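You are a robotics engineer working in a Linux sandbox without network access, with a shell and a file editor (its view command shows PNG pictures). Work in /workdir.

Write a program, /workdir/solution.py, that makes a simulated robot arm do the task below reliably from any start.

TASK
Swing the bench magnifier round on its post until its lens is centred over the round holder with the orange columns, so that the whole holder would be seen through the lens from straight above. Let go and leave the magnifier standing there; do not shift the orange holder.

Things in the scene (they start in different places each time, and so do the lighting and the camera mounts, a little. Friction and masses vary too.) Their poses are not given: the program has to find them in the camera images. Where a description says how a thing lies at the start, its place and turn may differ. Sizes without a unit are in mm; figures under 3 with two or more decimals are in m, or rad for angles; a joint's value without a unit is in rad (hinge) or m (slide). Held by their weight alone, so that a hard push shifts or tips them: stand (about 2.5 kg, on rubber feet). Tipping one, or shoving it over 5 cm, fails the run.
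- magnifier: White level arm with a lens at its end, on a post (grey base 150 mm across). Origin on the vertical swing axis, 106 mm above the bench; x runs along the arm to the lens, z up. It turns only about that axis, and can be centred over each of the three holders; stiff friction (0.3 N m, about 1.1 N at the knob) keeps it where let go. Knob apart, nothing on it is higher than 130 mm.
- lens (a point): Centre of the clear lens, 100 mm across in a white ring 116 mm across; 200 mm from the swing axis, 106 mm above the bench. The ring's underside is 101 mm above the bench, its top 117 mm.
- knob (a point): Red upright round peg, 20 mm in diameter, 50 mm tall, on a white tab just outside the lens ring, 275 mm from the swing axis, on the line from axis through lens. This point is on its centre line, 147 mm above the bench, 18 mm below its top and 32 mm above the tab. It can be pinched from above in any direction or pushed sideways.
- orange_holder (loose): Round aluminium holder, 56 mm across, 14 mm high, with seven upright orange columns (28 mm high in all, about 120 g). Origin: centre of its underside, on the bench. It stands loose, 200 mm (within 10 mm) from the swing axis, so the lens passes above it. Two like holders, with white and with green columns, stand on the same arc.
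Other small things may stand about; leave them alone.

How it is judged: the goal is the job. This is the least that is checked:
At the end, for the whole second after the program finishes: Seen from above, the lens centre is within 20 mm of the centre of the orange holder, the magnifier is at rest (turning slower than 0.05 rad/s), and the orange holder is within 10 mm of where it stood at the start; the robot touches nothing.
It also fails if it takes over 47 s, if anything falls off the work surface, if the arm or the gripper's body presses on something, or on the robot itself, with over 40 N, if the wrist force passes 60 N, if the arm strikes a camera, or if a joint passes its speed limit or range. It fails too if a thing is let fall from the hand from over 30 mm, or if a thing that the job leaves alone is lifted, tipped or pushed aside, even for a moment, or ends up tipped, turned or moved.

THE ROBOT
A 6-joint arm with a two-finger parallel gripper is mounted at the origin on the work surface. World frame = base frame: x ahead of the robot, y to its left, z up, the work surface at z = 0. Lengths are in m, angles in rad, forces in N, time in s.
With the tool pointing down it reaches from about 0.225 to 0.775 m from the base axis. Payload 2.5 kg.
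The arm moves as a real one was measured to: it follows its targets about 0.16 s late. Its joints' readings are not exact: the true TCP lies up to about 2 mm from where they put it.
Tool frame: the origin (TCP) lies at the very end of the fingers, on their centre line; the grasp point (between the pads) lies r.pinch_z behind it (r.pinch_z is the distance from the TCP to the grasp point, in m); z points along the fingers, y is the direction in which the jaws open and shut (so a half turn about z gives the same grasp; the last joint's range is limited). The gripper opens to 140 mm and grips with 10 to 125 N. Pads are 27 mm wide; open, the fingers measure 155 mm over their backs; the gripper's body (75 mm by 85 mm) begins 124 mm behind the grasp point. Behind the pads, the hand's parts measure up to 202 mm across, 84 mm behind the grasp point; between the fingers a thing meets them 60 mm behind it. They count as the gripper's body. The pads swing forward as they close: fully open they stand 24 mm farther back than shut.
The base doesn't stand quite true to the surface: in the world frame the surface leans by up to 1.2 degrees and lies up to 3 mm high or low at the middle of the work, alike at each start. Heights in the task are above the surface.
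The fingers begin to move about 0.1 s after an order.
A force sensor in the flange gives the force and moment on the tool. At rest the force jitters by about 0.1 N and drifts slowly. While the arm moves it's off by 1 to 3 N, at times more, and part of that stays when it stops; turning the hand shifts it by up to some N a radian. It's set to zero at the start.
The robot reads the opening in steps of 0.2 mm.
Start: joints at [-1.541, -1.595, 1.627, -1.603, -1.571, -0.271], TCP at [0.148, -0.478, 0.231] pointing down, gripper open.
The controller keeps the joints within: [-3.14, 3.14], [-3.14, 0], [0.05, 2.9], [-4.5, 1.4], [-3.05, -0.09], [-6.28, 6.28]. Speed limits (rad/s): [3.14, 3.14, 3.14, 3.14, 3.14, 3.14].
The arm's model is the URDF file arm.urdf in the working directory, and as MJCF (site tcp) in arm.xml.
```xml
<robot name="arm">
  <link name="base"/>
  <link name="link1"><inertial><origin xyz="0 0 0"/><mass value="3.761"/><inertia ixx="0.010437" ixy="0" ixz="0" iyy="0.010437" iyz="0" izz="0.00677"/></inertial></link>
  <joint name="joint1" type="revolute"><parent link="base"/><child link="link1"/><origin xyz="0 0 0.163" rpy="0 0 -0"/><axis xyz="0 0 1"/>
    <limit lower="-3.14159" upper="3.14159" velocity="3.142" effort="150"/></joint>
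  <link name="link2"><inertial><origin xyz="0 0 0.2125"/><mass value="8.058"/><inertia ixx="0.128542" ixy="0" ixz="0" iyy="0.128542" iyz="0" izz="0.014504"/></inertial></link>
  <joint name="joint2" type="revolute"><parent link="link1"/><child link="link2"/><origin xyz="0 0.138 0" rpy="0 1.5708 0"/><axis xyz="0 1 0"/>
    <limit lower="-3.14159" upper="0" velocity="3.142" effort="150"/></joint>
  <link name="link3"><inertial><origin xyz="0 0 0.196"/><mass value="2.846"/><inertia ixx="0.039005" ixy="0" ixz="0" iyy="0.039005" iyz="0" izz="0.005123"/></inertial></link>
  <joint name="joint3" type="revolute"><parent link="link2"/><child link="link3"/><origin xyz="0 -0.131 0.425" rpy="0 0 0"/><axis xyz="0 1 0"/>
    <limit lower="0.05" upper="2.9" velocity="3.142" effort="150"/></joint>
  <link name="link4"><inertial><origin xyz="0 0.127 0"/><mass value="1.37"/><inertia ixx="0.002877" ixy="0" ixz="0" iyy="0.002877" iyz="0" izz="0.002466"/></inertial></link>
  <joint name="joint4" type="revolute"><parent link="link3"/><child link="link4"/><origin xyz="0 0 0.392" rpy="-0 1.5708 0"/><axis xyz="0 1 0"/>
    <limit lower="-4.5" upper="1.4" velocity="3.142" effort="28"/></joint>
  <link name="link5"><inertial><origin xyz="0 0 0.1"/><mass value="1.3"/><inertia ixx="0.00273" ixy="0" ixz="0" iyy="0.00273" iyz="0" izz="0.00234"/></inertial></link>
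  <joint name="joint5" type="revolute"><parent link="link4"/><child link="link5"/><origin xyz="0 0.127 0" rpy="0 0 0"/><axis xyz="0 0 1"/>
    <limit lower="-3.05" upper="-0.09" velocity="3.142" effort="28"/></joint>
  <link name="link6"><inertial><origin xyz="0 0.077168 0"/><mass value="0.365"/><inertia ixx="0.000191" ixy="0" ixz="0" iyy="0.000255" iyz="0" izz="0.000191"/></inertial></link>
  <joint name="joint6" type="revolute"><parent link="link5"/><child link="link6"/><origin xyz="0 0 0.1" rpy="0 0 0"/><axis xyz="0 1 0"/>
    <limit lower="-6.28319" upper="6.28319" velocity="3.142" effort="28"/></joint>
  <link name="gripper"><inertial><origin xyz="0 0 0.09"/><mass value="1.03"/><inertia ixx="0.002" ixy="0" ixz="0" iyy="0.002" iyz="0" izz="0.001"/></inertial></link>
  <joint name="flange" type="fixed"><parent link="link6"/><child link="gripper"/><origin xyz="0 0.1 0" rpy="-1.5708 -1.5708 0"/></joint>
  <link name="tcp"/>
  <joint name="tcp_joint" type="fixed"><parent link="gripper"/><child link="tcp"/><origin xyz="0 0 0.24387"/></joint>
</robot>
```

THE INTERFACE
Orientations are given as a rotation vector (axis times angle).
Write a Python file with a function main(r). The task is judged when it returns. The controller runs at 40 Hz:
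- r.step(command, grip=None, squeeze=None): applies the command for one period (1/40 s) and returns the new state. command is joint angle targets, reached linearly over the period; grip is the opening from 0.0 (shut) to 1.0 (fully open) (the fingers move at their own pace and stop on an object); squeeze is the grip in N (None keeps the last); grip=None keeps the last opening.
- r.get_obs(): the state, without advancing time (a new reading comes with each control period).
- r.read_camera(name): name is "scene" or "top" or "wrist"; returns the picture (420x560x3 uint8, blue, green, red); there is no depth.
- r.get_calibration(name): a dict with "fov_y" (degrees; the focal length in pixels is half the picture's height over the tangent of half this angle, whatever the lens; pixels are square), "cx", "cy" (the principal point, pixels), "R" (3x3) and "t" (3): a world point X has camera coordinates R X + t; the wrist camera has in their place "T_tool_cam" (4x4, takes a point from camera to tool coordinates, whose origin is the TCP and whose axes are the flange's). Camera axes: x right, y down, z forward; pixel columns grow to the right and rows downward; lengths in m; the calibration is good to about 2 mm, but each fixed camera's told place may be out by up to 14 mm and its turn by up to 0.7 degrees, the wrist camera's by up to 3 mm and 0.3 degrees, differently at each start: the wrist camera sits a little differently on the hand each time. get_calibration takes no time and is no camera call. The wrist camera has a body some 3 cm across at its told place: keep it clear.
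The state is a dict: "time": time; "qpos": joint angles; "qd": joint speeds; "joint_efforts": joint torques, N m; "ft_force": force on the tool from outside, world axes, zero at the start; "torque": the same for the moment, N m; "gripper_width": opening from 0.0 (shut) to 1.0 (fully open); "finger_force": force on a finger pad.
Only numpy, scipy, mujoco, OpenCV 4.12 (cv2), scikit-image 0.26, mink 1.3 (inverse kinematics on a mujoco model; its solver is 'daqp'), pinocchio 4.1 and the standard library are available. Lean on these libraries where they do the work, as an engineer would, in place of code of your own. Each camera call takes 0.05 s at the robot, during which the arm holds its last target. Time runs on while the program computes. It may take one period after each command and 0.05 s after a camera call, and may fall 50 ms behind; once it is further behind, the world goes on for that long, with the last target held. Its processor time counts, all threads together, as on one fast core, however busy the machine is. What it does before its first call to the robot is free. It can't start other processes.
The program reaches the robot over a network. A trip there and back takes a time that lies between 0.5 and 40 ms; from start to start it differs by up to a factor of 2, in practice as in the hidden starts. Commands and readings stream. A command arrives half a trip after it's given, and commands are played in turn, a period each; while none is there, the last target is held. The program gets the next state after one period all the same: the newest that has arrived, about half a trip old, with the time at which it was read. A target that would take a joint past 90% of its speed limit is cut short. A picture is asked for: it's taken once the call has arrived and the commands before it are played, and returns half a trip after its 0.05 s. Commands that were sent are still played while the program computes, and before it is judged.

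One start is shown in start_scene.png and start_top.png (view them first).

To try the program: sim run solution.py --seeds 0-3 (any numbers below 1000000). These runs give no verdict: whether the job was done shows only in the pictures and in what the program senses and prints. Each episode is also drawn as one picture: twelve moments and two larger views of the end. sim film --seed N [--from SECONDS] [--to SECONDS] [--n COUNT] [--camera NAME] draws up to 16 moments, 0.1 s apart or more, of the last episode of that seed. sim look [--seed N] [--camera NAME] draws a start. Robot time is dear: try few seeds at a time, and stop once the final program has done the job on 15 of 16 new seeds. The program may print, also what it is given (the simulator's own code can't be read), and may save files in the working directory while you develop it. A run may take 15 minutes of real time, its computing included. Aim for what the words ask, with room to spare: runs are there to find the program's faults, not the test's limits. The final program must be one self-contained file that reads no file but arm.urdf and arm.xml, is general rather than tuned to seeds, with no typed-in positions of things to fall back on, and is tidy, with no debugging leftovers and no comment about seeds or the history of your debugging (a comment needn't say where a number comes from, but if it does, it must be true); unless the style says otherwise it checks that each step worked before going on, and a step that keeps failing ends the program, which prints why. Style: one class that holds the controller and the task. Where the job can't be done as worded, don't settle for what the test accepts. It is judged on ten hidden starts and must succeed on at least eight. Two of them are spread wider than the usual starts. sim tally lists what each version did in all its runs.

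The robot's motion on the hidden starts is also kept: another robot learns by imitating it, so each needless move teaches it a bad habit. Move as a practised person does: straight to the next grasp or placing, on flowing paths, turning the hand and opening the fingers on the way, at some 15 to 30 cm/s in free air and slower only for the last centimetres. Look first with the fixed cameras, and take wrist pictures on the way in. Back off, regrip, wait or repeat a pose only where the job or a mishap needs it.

View /workdir/start_scene.png

View /workdir/start_top.png

```bash
cd /workdir; ls -la; cat arm.xml; sim --help; sim run --help; sim look --help; nproc
```

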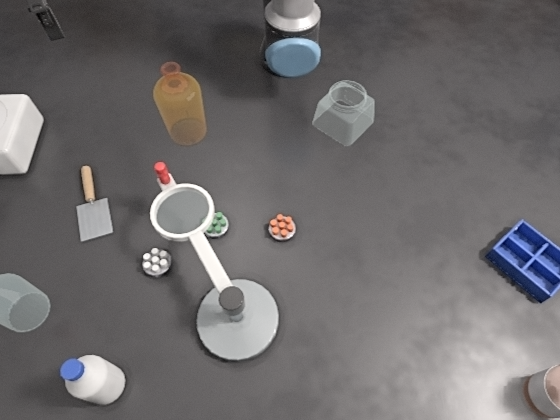

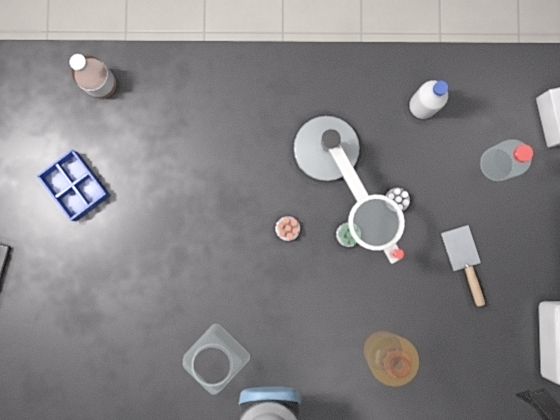

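```text
total 608
drwxr-xr-x  3 agent agent   4096 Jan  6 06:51 .
drwxr-xr-x 23 root  root    4096 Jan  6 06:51 ..
-rw-r--r--  1 agent agent   2854 Jan  1  1970 arm.urdf
-rw-r--r--  1 agent agent   1910 Jan  1  1970 arm.xml
drwxr-xr-x  2 agent agent   4096 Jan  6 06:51 pics
-rw-r--r--  1 agent agent 288499 Jan  1  1970 start_scene.png
-rw-r--r--  1 agent agent 308180 Jan  1  1970 start_top.png
<mujoco model="arm">
  <compiler angle="radian" eulerseq="XYZ"/>
  <worldbody>
    <body name="link1" pos="0 0 0.163" euler="0 0 -0">
      <joint name="joint1" axis="0 0 1" range="-3.14159 3.14159" armature="2.92"/>
      <inertial pos="0 0 0" mass="3.761" fullinertia="0.010437 0.010437 0.00677 0 0 0"/>
      <body name="link2" pos="0 0.138 0" euler="0 1.5708 0">
        <joint name="joint2" axis="0 1 0" range="-3.14159 0" armature="2.93"/>
        <inertial pos="0 0 0.2125" mass="8.058" fullinertia="0.128542 0.128542 0.014504 0 0 0"/>
        <body name="link3" pos="0 -0.131 0.425" euler="0 0 0">
          <joint name="joint3" axis="0 1 0" range="0.05 2.9" armature="2.59"/>
          <inertial pos="0 0 0.196" mass="2.846" fullinertia="0.039005 0.039005 0.005123 0 0 0"/>
          <body name="link4" pos="0 0 0.392" euler="-0 1.5708 0">
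            <joint name="joint4" axis="0 1 0" range="-4.5 1.4" armature="0.304"/>
            <inertial pos="0 0.127 0" mass="1.37" fullinertia="0.002877 0.002877 0.002466 0 0 0"/>
            <body name="link5" pos="0 0.127 0" euler="0 0 0">
              <joint name="joint5" axis="0 0 1" range="-3.05 -0.09" armature="0.299"/>
              <inertial pos="0 0 0.1" mass="1.3" fullinertia="0.00273 0.00273 0.00234 0 0 0"/>
              <body name="link6" pos="0 0 0.1" euler="0 0 0">
                <joint name="joint6" axis="0 1 0" range="-6.28319 6.28319" armature="0.292"/>
                <inertial pos="0 0.077168 0" mass="0.365" fullinertia="0.000191 0.000255 0.000191 0 0 0"/>
                <body name="gripper" pos="0 0.1 0" euler="-1.5708 -1.5708 0">
                  <inertial pos="0 0 0.090" mass="1.03" diaginertia="0.002 0.002 0.001"/>
                  <site name="tcp" pos="0 0 0.24387"/>
                </body>
              </body>
            </body>
          </body>
        </body>
      </body>
    </body>
  </worldbody>
</mujoco>usage: sim [-h] {run,look,film,tally} ...

positional arguments:
  {run,look,film,tally}

options:
  -h, --help            show this help message and exit
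usage: sim run [-h] [--seeds SEEDS] [--film] program

positional arguments:
  program

options:
  -h, --help     show this help message and exit
  --seeds SEEDS
  --film
usage: sim look [-h] [--seed SEED] [--camera CAMERA]

options:
  -h, --help       show this help message and exit
  --seed SEED
  --camera CAMERA
4
```

```bash
cd /workdir; for s in 1 2 3 4 5 6 7 8 9 10 11 12; do for c in top scene; do sim look --seed $s --camera $c; done; done; sim look --seed 1 --camera wrist; ls pics
```

```text
picture: /workdir/pics/look_1.png
picture: /workdir/pics/look_2.png
picture: /workdir/pics/look_3.png
picture: /workdir/pics/look_4.png
picture: /workdir/pics/look_5.png
picture: /workdir/pics/look_6.png
picture: /workdir/pics/look_7.png
picture: /workdir/pics/look_8.png
picture: /workdir/pics/look_9.png
picture: /workdir/pics/look_10.png
picture: /workdir/pics/look_11.png
picture: /workdir/pics/look_12.png
picture: /workdir/pics/look_13.png
picture: /workdir/pics/look_14.png
picture: /workdir/pics/look_15.png
picture: /workdir/pics/look_16.png
picture: /workdir/pics/look_17.png
picture: /workdir/pics/look_18.png
picture: /workdir/pics/look_19.png
picture: /workdir/pics/look_20.png
picture: /workdir/pics/look_21.png
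picture: /workdir/pics/look_22.png
picture: /workdir/pics/look_23.png
picture: /workdir/pics/look_24.png
picture: /workdir/pics/look_25.png
look_1.png
look_10.png
look_11.png
look_12.png
look_13.png
look_14.png
look_15.png
look_16.png
look_17.png
look_18.png
look_19.png
look_2.png
look_20.png
look_21.png
look_22.png
look_23.png
look_24.png
look_25.png
look_3.png
look_4.png
look_5.png
look_6.png
look_7.png
look_8.png
look_9.png
```

```bash
cd /workdir; python3 -c "
import cv2,numpy as np
for n,o in (('top',1),('scene',2)):
    I=[cv2.imread(f'pics/look_{o+2*i}.png') for i in range(12)]
    print(I[0].shape)
    cv2.imwrite(f'/tmp/{n}.png',np.vstack([np.hstack(I[i*3:i*3+3]) for i in range(4)]))
"
```

View /tmp/top.png

View /tmp/scene.png

View /workdir/pics/look_25.png

```text
(420, 560, 3)
(420, 560, 3)
```

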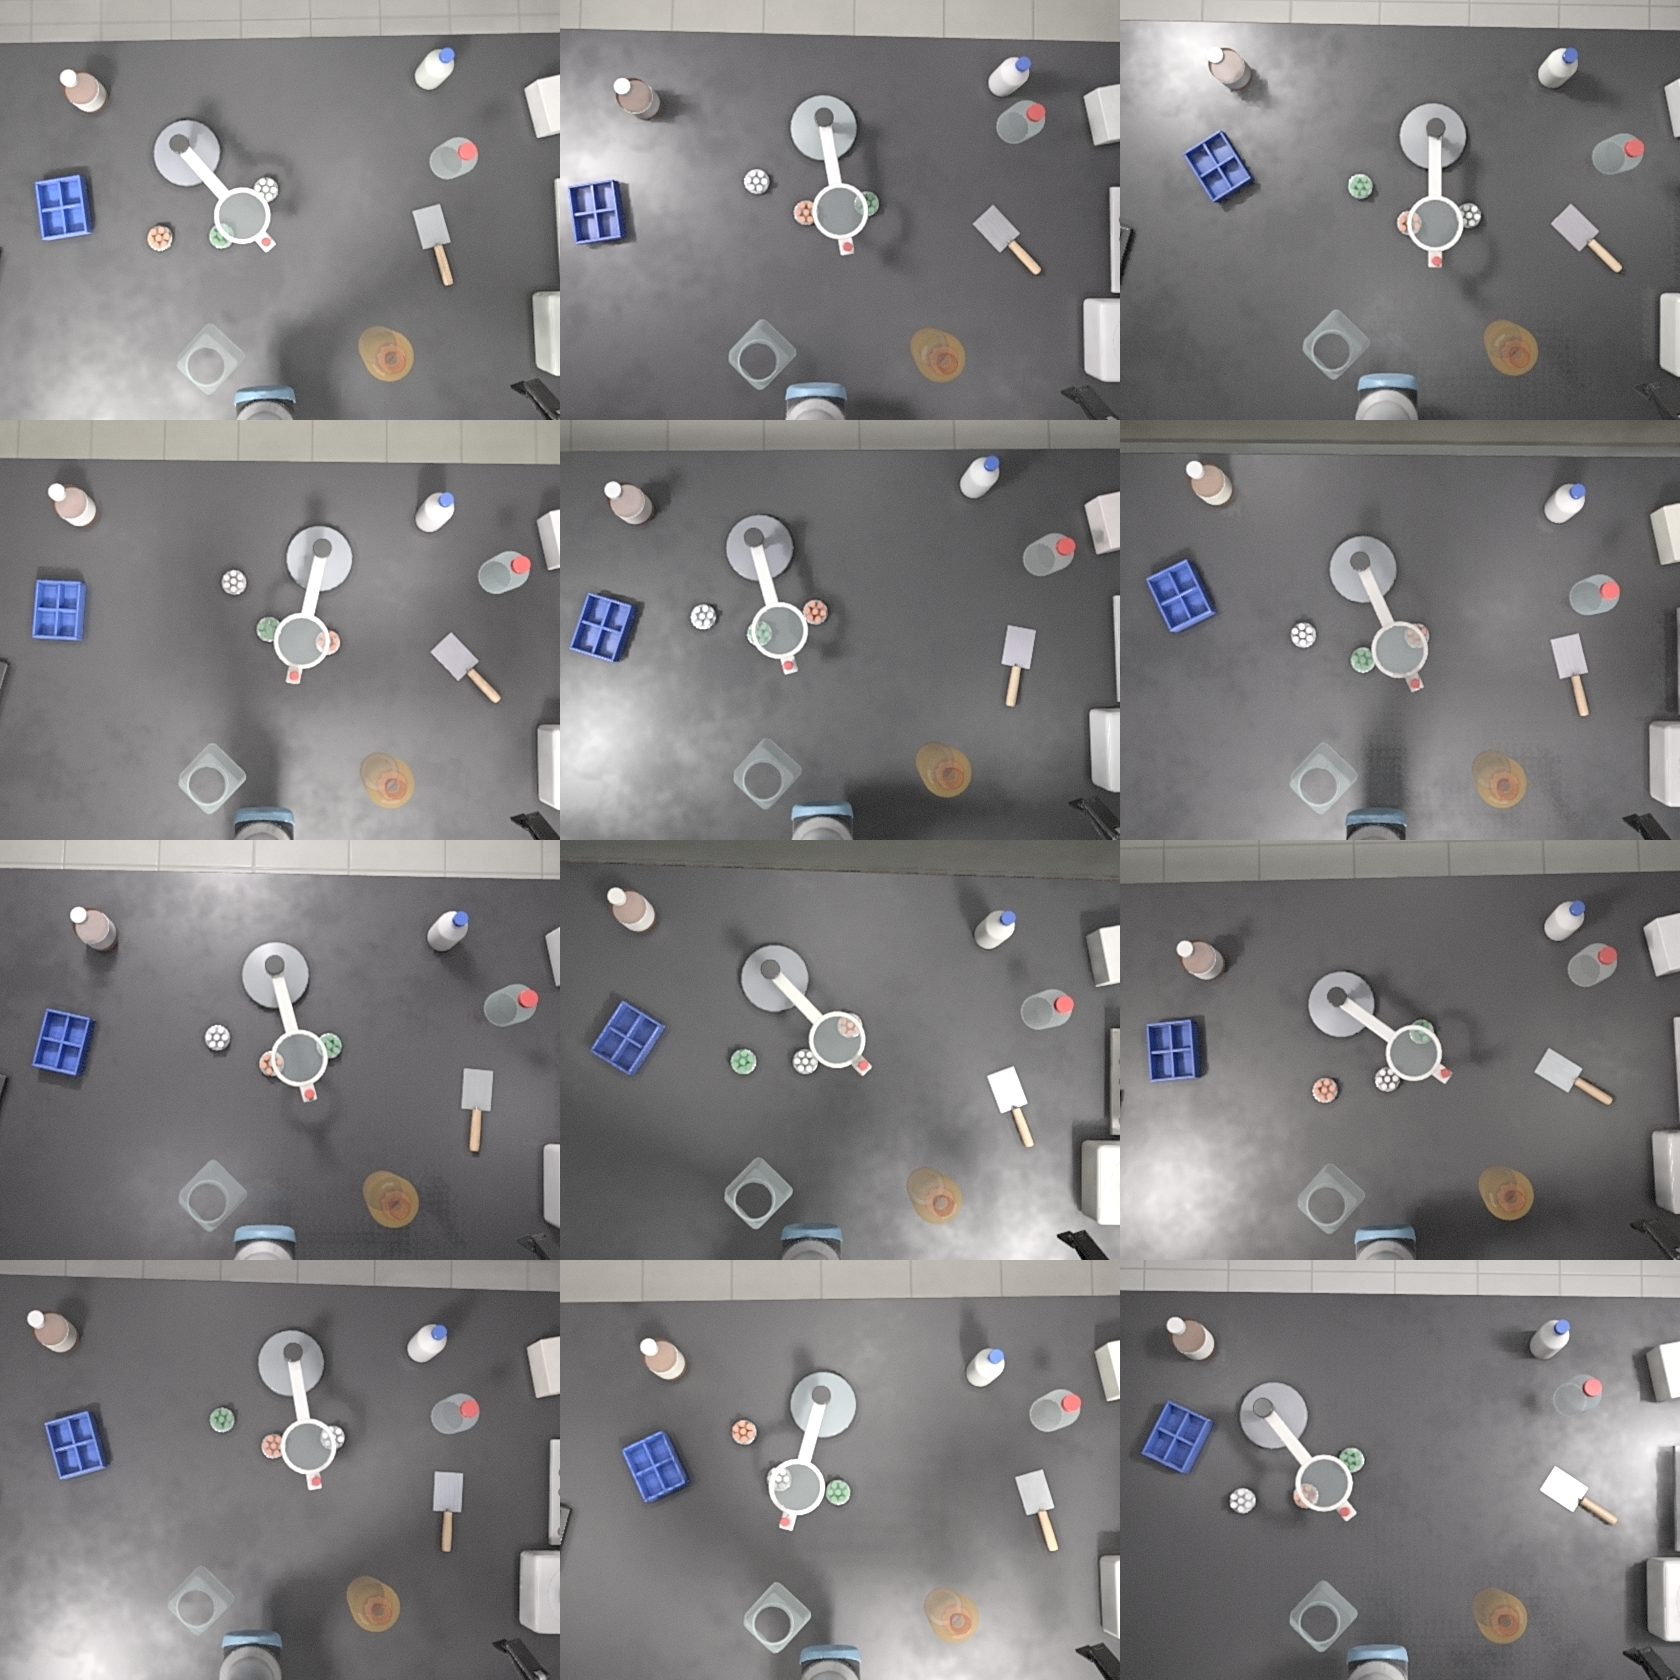

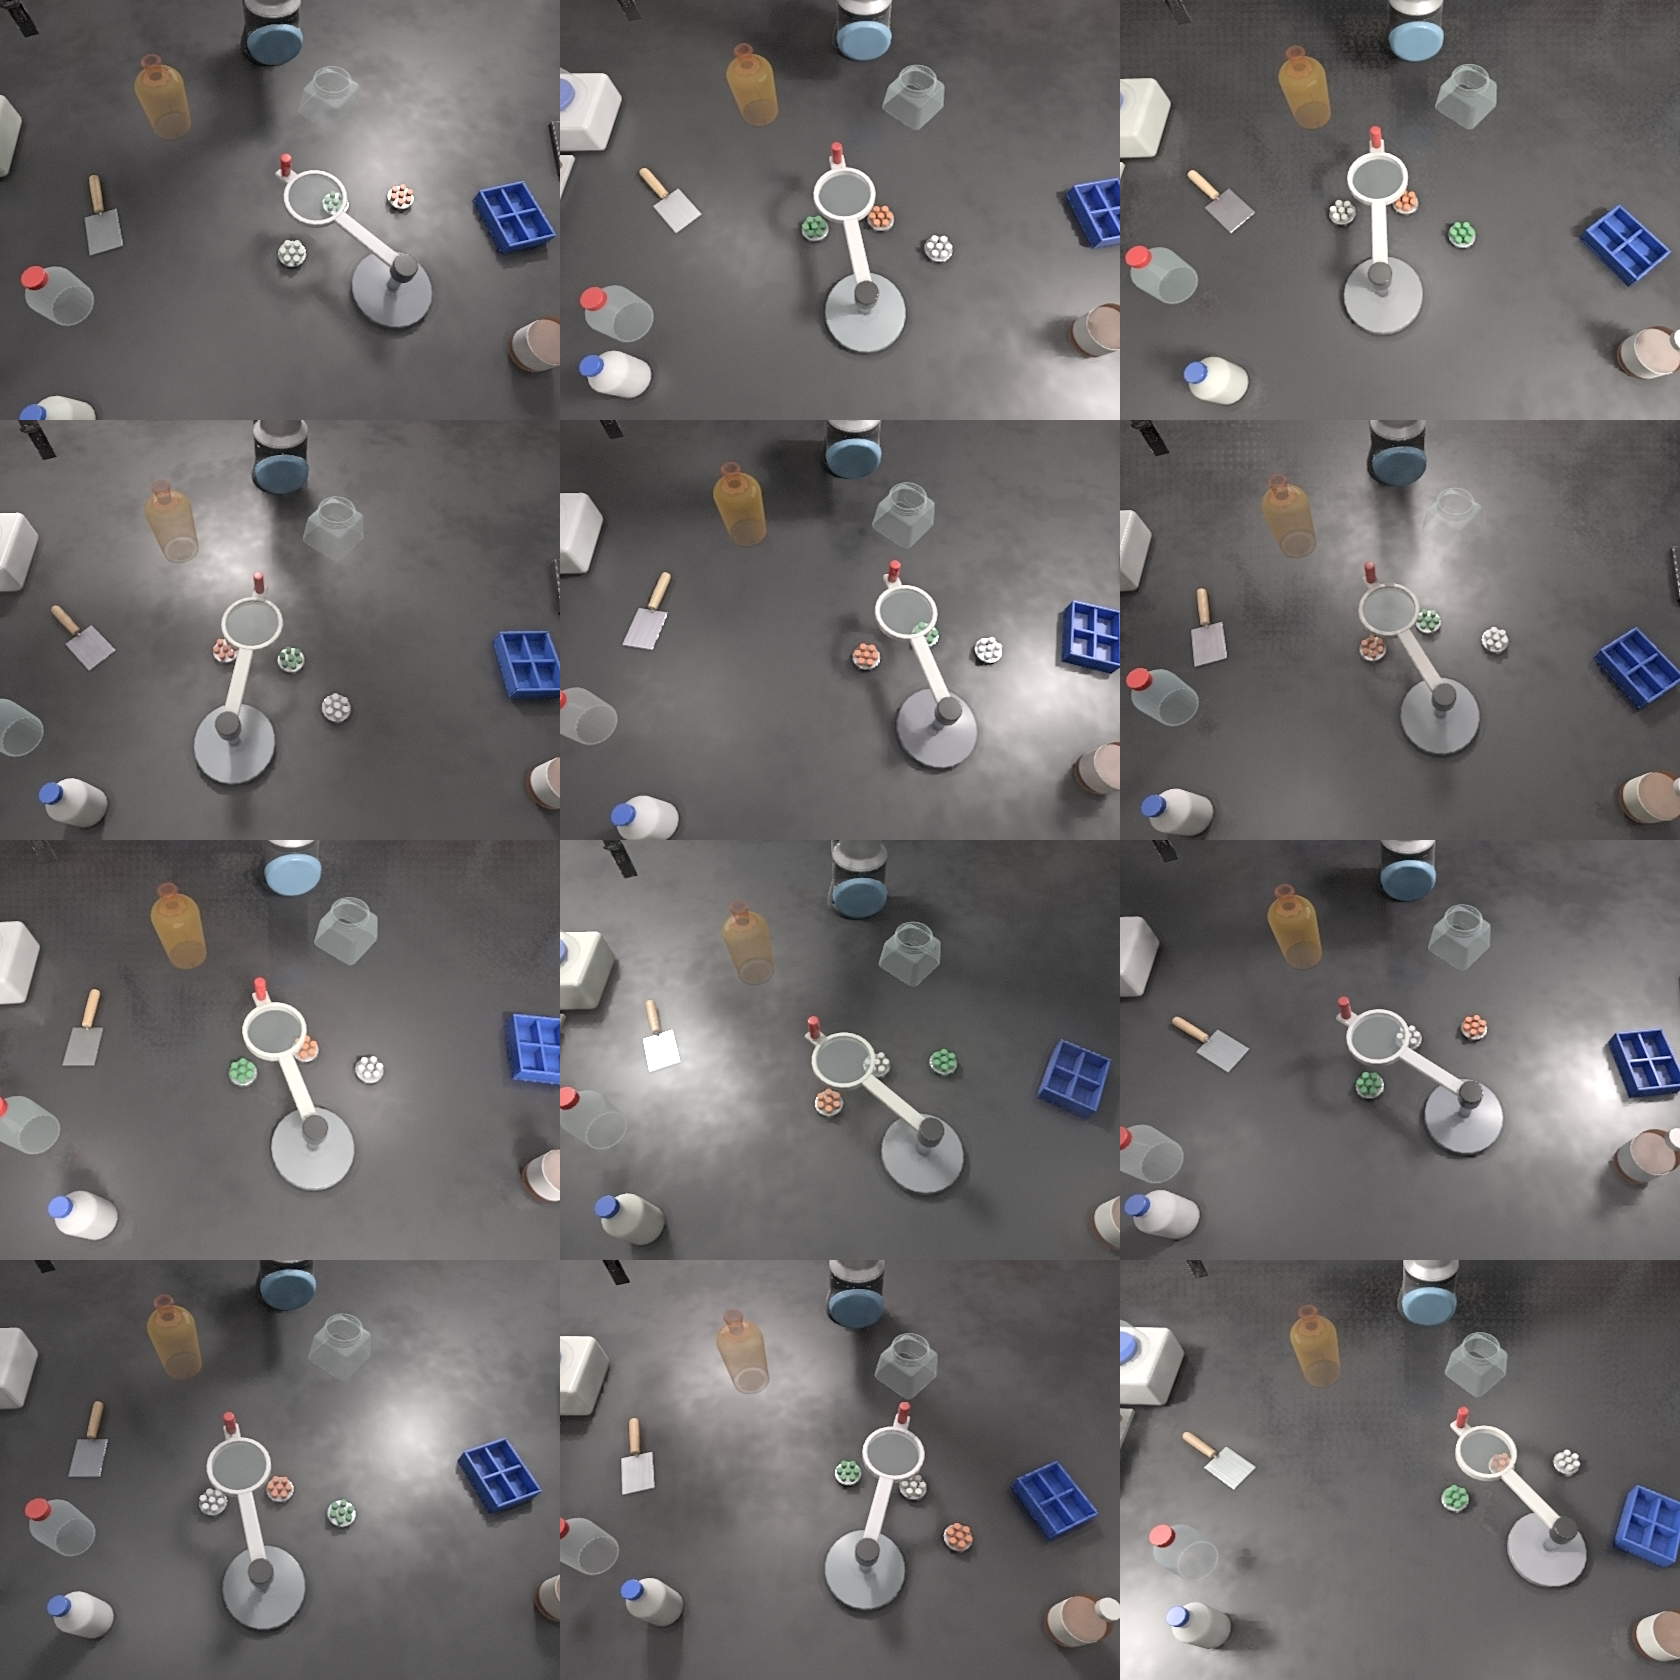

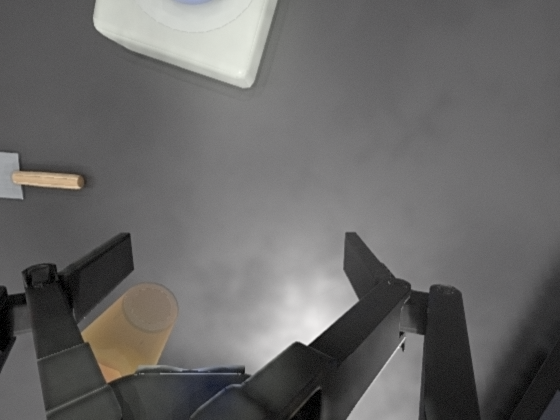

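```bash
cd /workdir; mkdir -p data; cat > grab.py <<'E'
import pickle,os,numpy as np
def main(r):
    d={n:(r.read_camera(n),r.get_calibration(n)) for n in('top','scene','wrist')}
    d['obs']=r.get_obs()
    k=len([f for f in os.listdir('data') if f.startswith('g')])
    import hashlib
    h=hashlib.md5(d['top'][0].tobytes()).hexdigest()[:6]
    pickle.dump(d,open(f'data/g_{h}.pkl','wb'))
    np.set_printoptions(precision=4,suppress=True)
    print(h,r.pinch_z)
    if k<1:
        for n in('top','scene','wrist'): print(n,d[n][1])
        print(d['obs'])
E
sim run grab.py --seeds 1-8; ls data
```

```text
seed 1: ran (1.57 s)
  peaks (forces smoothed over 0.04 s; joint_speed as a share of its limit): {'wrist_N': 0.03, 'joint_speed': 0.0}
  printed:
    ca628c 0.0188
    top {'fov_y': 40.36956070283496, 'cx': 276.24533008600963, 'cy': 207.07732775862652, 'R': array([[-0.0199, -0.9998,  0.0048],
           [-0.9975,  0.0195, -0.068 ],
           [ 0.0679, -0.0062, -0.9977]]), 't': array([0.0022, 0.5571, 1.2669])}
    scene {'fov_y': 51.554670751455745, 'cx': 285.9125956509031, 'cy': 203.70375427224926, 'R': array([[ 0.0993,  0.995 , -0.0031],
           [ 0.862 , -0.0876, -0.4993],
           [-0.4971,  0.047 , -0.8664]]), 't': array([-0.046 , -0.4296,  1.1628])}
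    wrist {'fov_y': 66.79276573276726, 'cx': 274.6273541124989, 'cy': 206.74127400595353, 'T_tool_cam': array([[-0.    , -0.975 , -0.2223,  0.0743],
           [ 1.    , -0.0003,  0.0013,  0.0226],
           [-0.0013, -0.2223,  0.975 , -0.2237],
           [ 0.    ,  0.    ,  0.    ,  1.    ]])}
    {'time': 0.25, 'qpos': array([-1.5413, -1.5945,  1.6272, -1.6035, -1.5708, -0.2713]), 'qd': array([-0.0021,  0.0003,  0.0013,  0.001 ,  0.0004, -0.001 ]), 'joint_efforts': array([  0.3117, -23.066 , -23.7182,  -2.6151,   0.0278,  -0.0518]), 'ft_force': array([-0.0717,  0.0049, -0.4034]), 'torque': array([ 0.0022,  0.0027, -0.0046]), 'finger_force': 0.0, 'gripper_width': 1.0003499999999999}
seed 2: ran (1.52 s)
  peaks (forces smoothed over 0.04 s; joint_speed as a share of its limit): {'wrist_N': 0.03, 'joint_speed': 0.0}
  printed:
    e7478c 0.0188
seed 3: ran (1.57 s)
  peaks (forces smoothed over 0.04 s; joint_speed as a share of its limit): {'wrist_N': 0.03, 'joint_speed': 0.0}
  printed:
    1b9272 0.0188
seed 4: ran (1.56 s)
  peaks (forces smoothed over 0.04 s; joint_speed as a share of its limit): {'wrist_N': 0.03, 'joint_speed': 0.0}
  printed:
    7689ee 0.0188
seed 5: ran (1.52 s)
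  peaks (forces smoothed over 0.04 s; joint_speed as a share of its limit): {'wrist_N': 0.03, 'joint_speed': 0.0}
  printed:
    a2472f 0.0188
seed 6: ran (1.52 s)
  peaks (forces smoothed over 0.04 s; joint_speed as a share of its limit): {'wrist_N': 0.03, 'joint_speed': 0.0}
  printed:
    7083ea 0.0188
seed 7: ran (1.54 s)
  peaks (forces smoothed over 0.04 s; joint_speed as a share of its limit): {'wrist_N': 0.03, 'joint_speed': 0.0}
  printed:
    a3af48 0.0188
seed 8: ran (1.57 s)
  peaks (forces smoothed over 0.04 s; joint_speed as a share of its limit): {'wrist_N': 0.03, 'joint_speed': 0.0}
  printed:
    402546 0.0188
8 run
g_1b9272.pkl
g_402546.pkl
g_7083ea.pkl
g_7689ee.pkl
g_a2472f.pkl
g_a3af48.pkl
g_ca628c.pkl
g_e7478c.pkl
```

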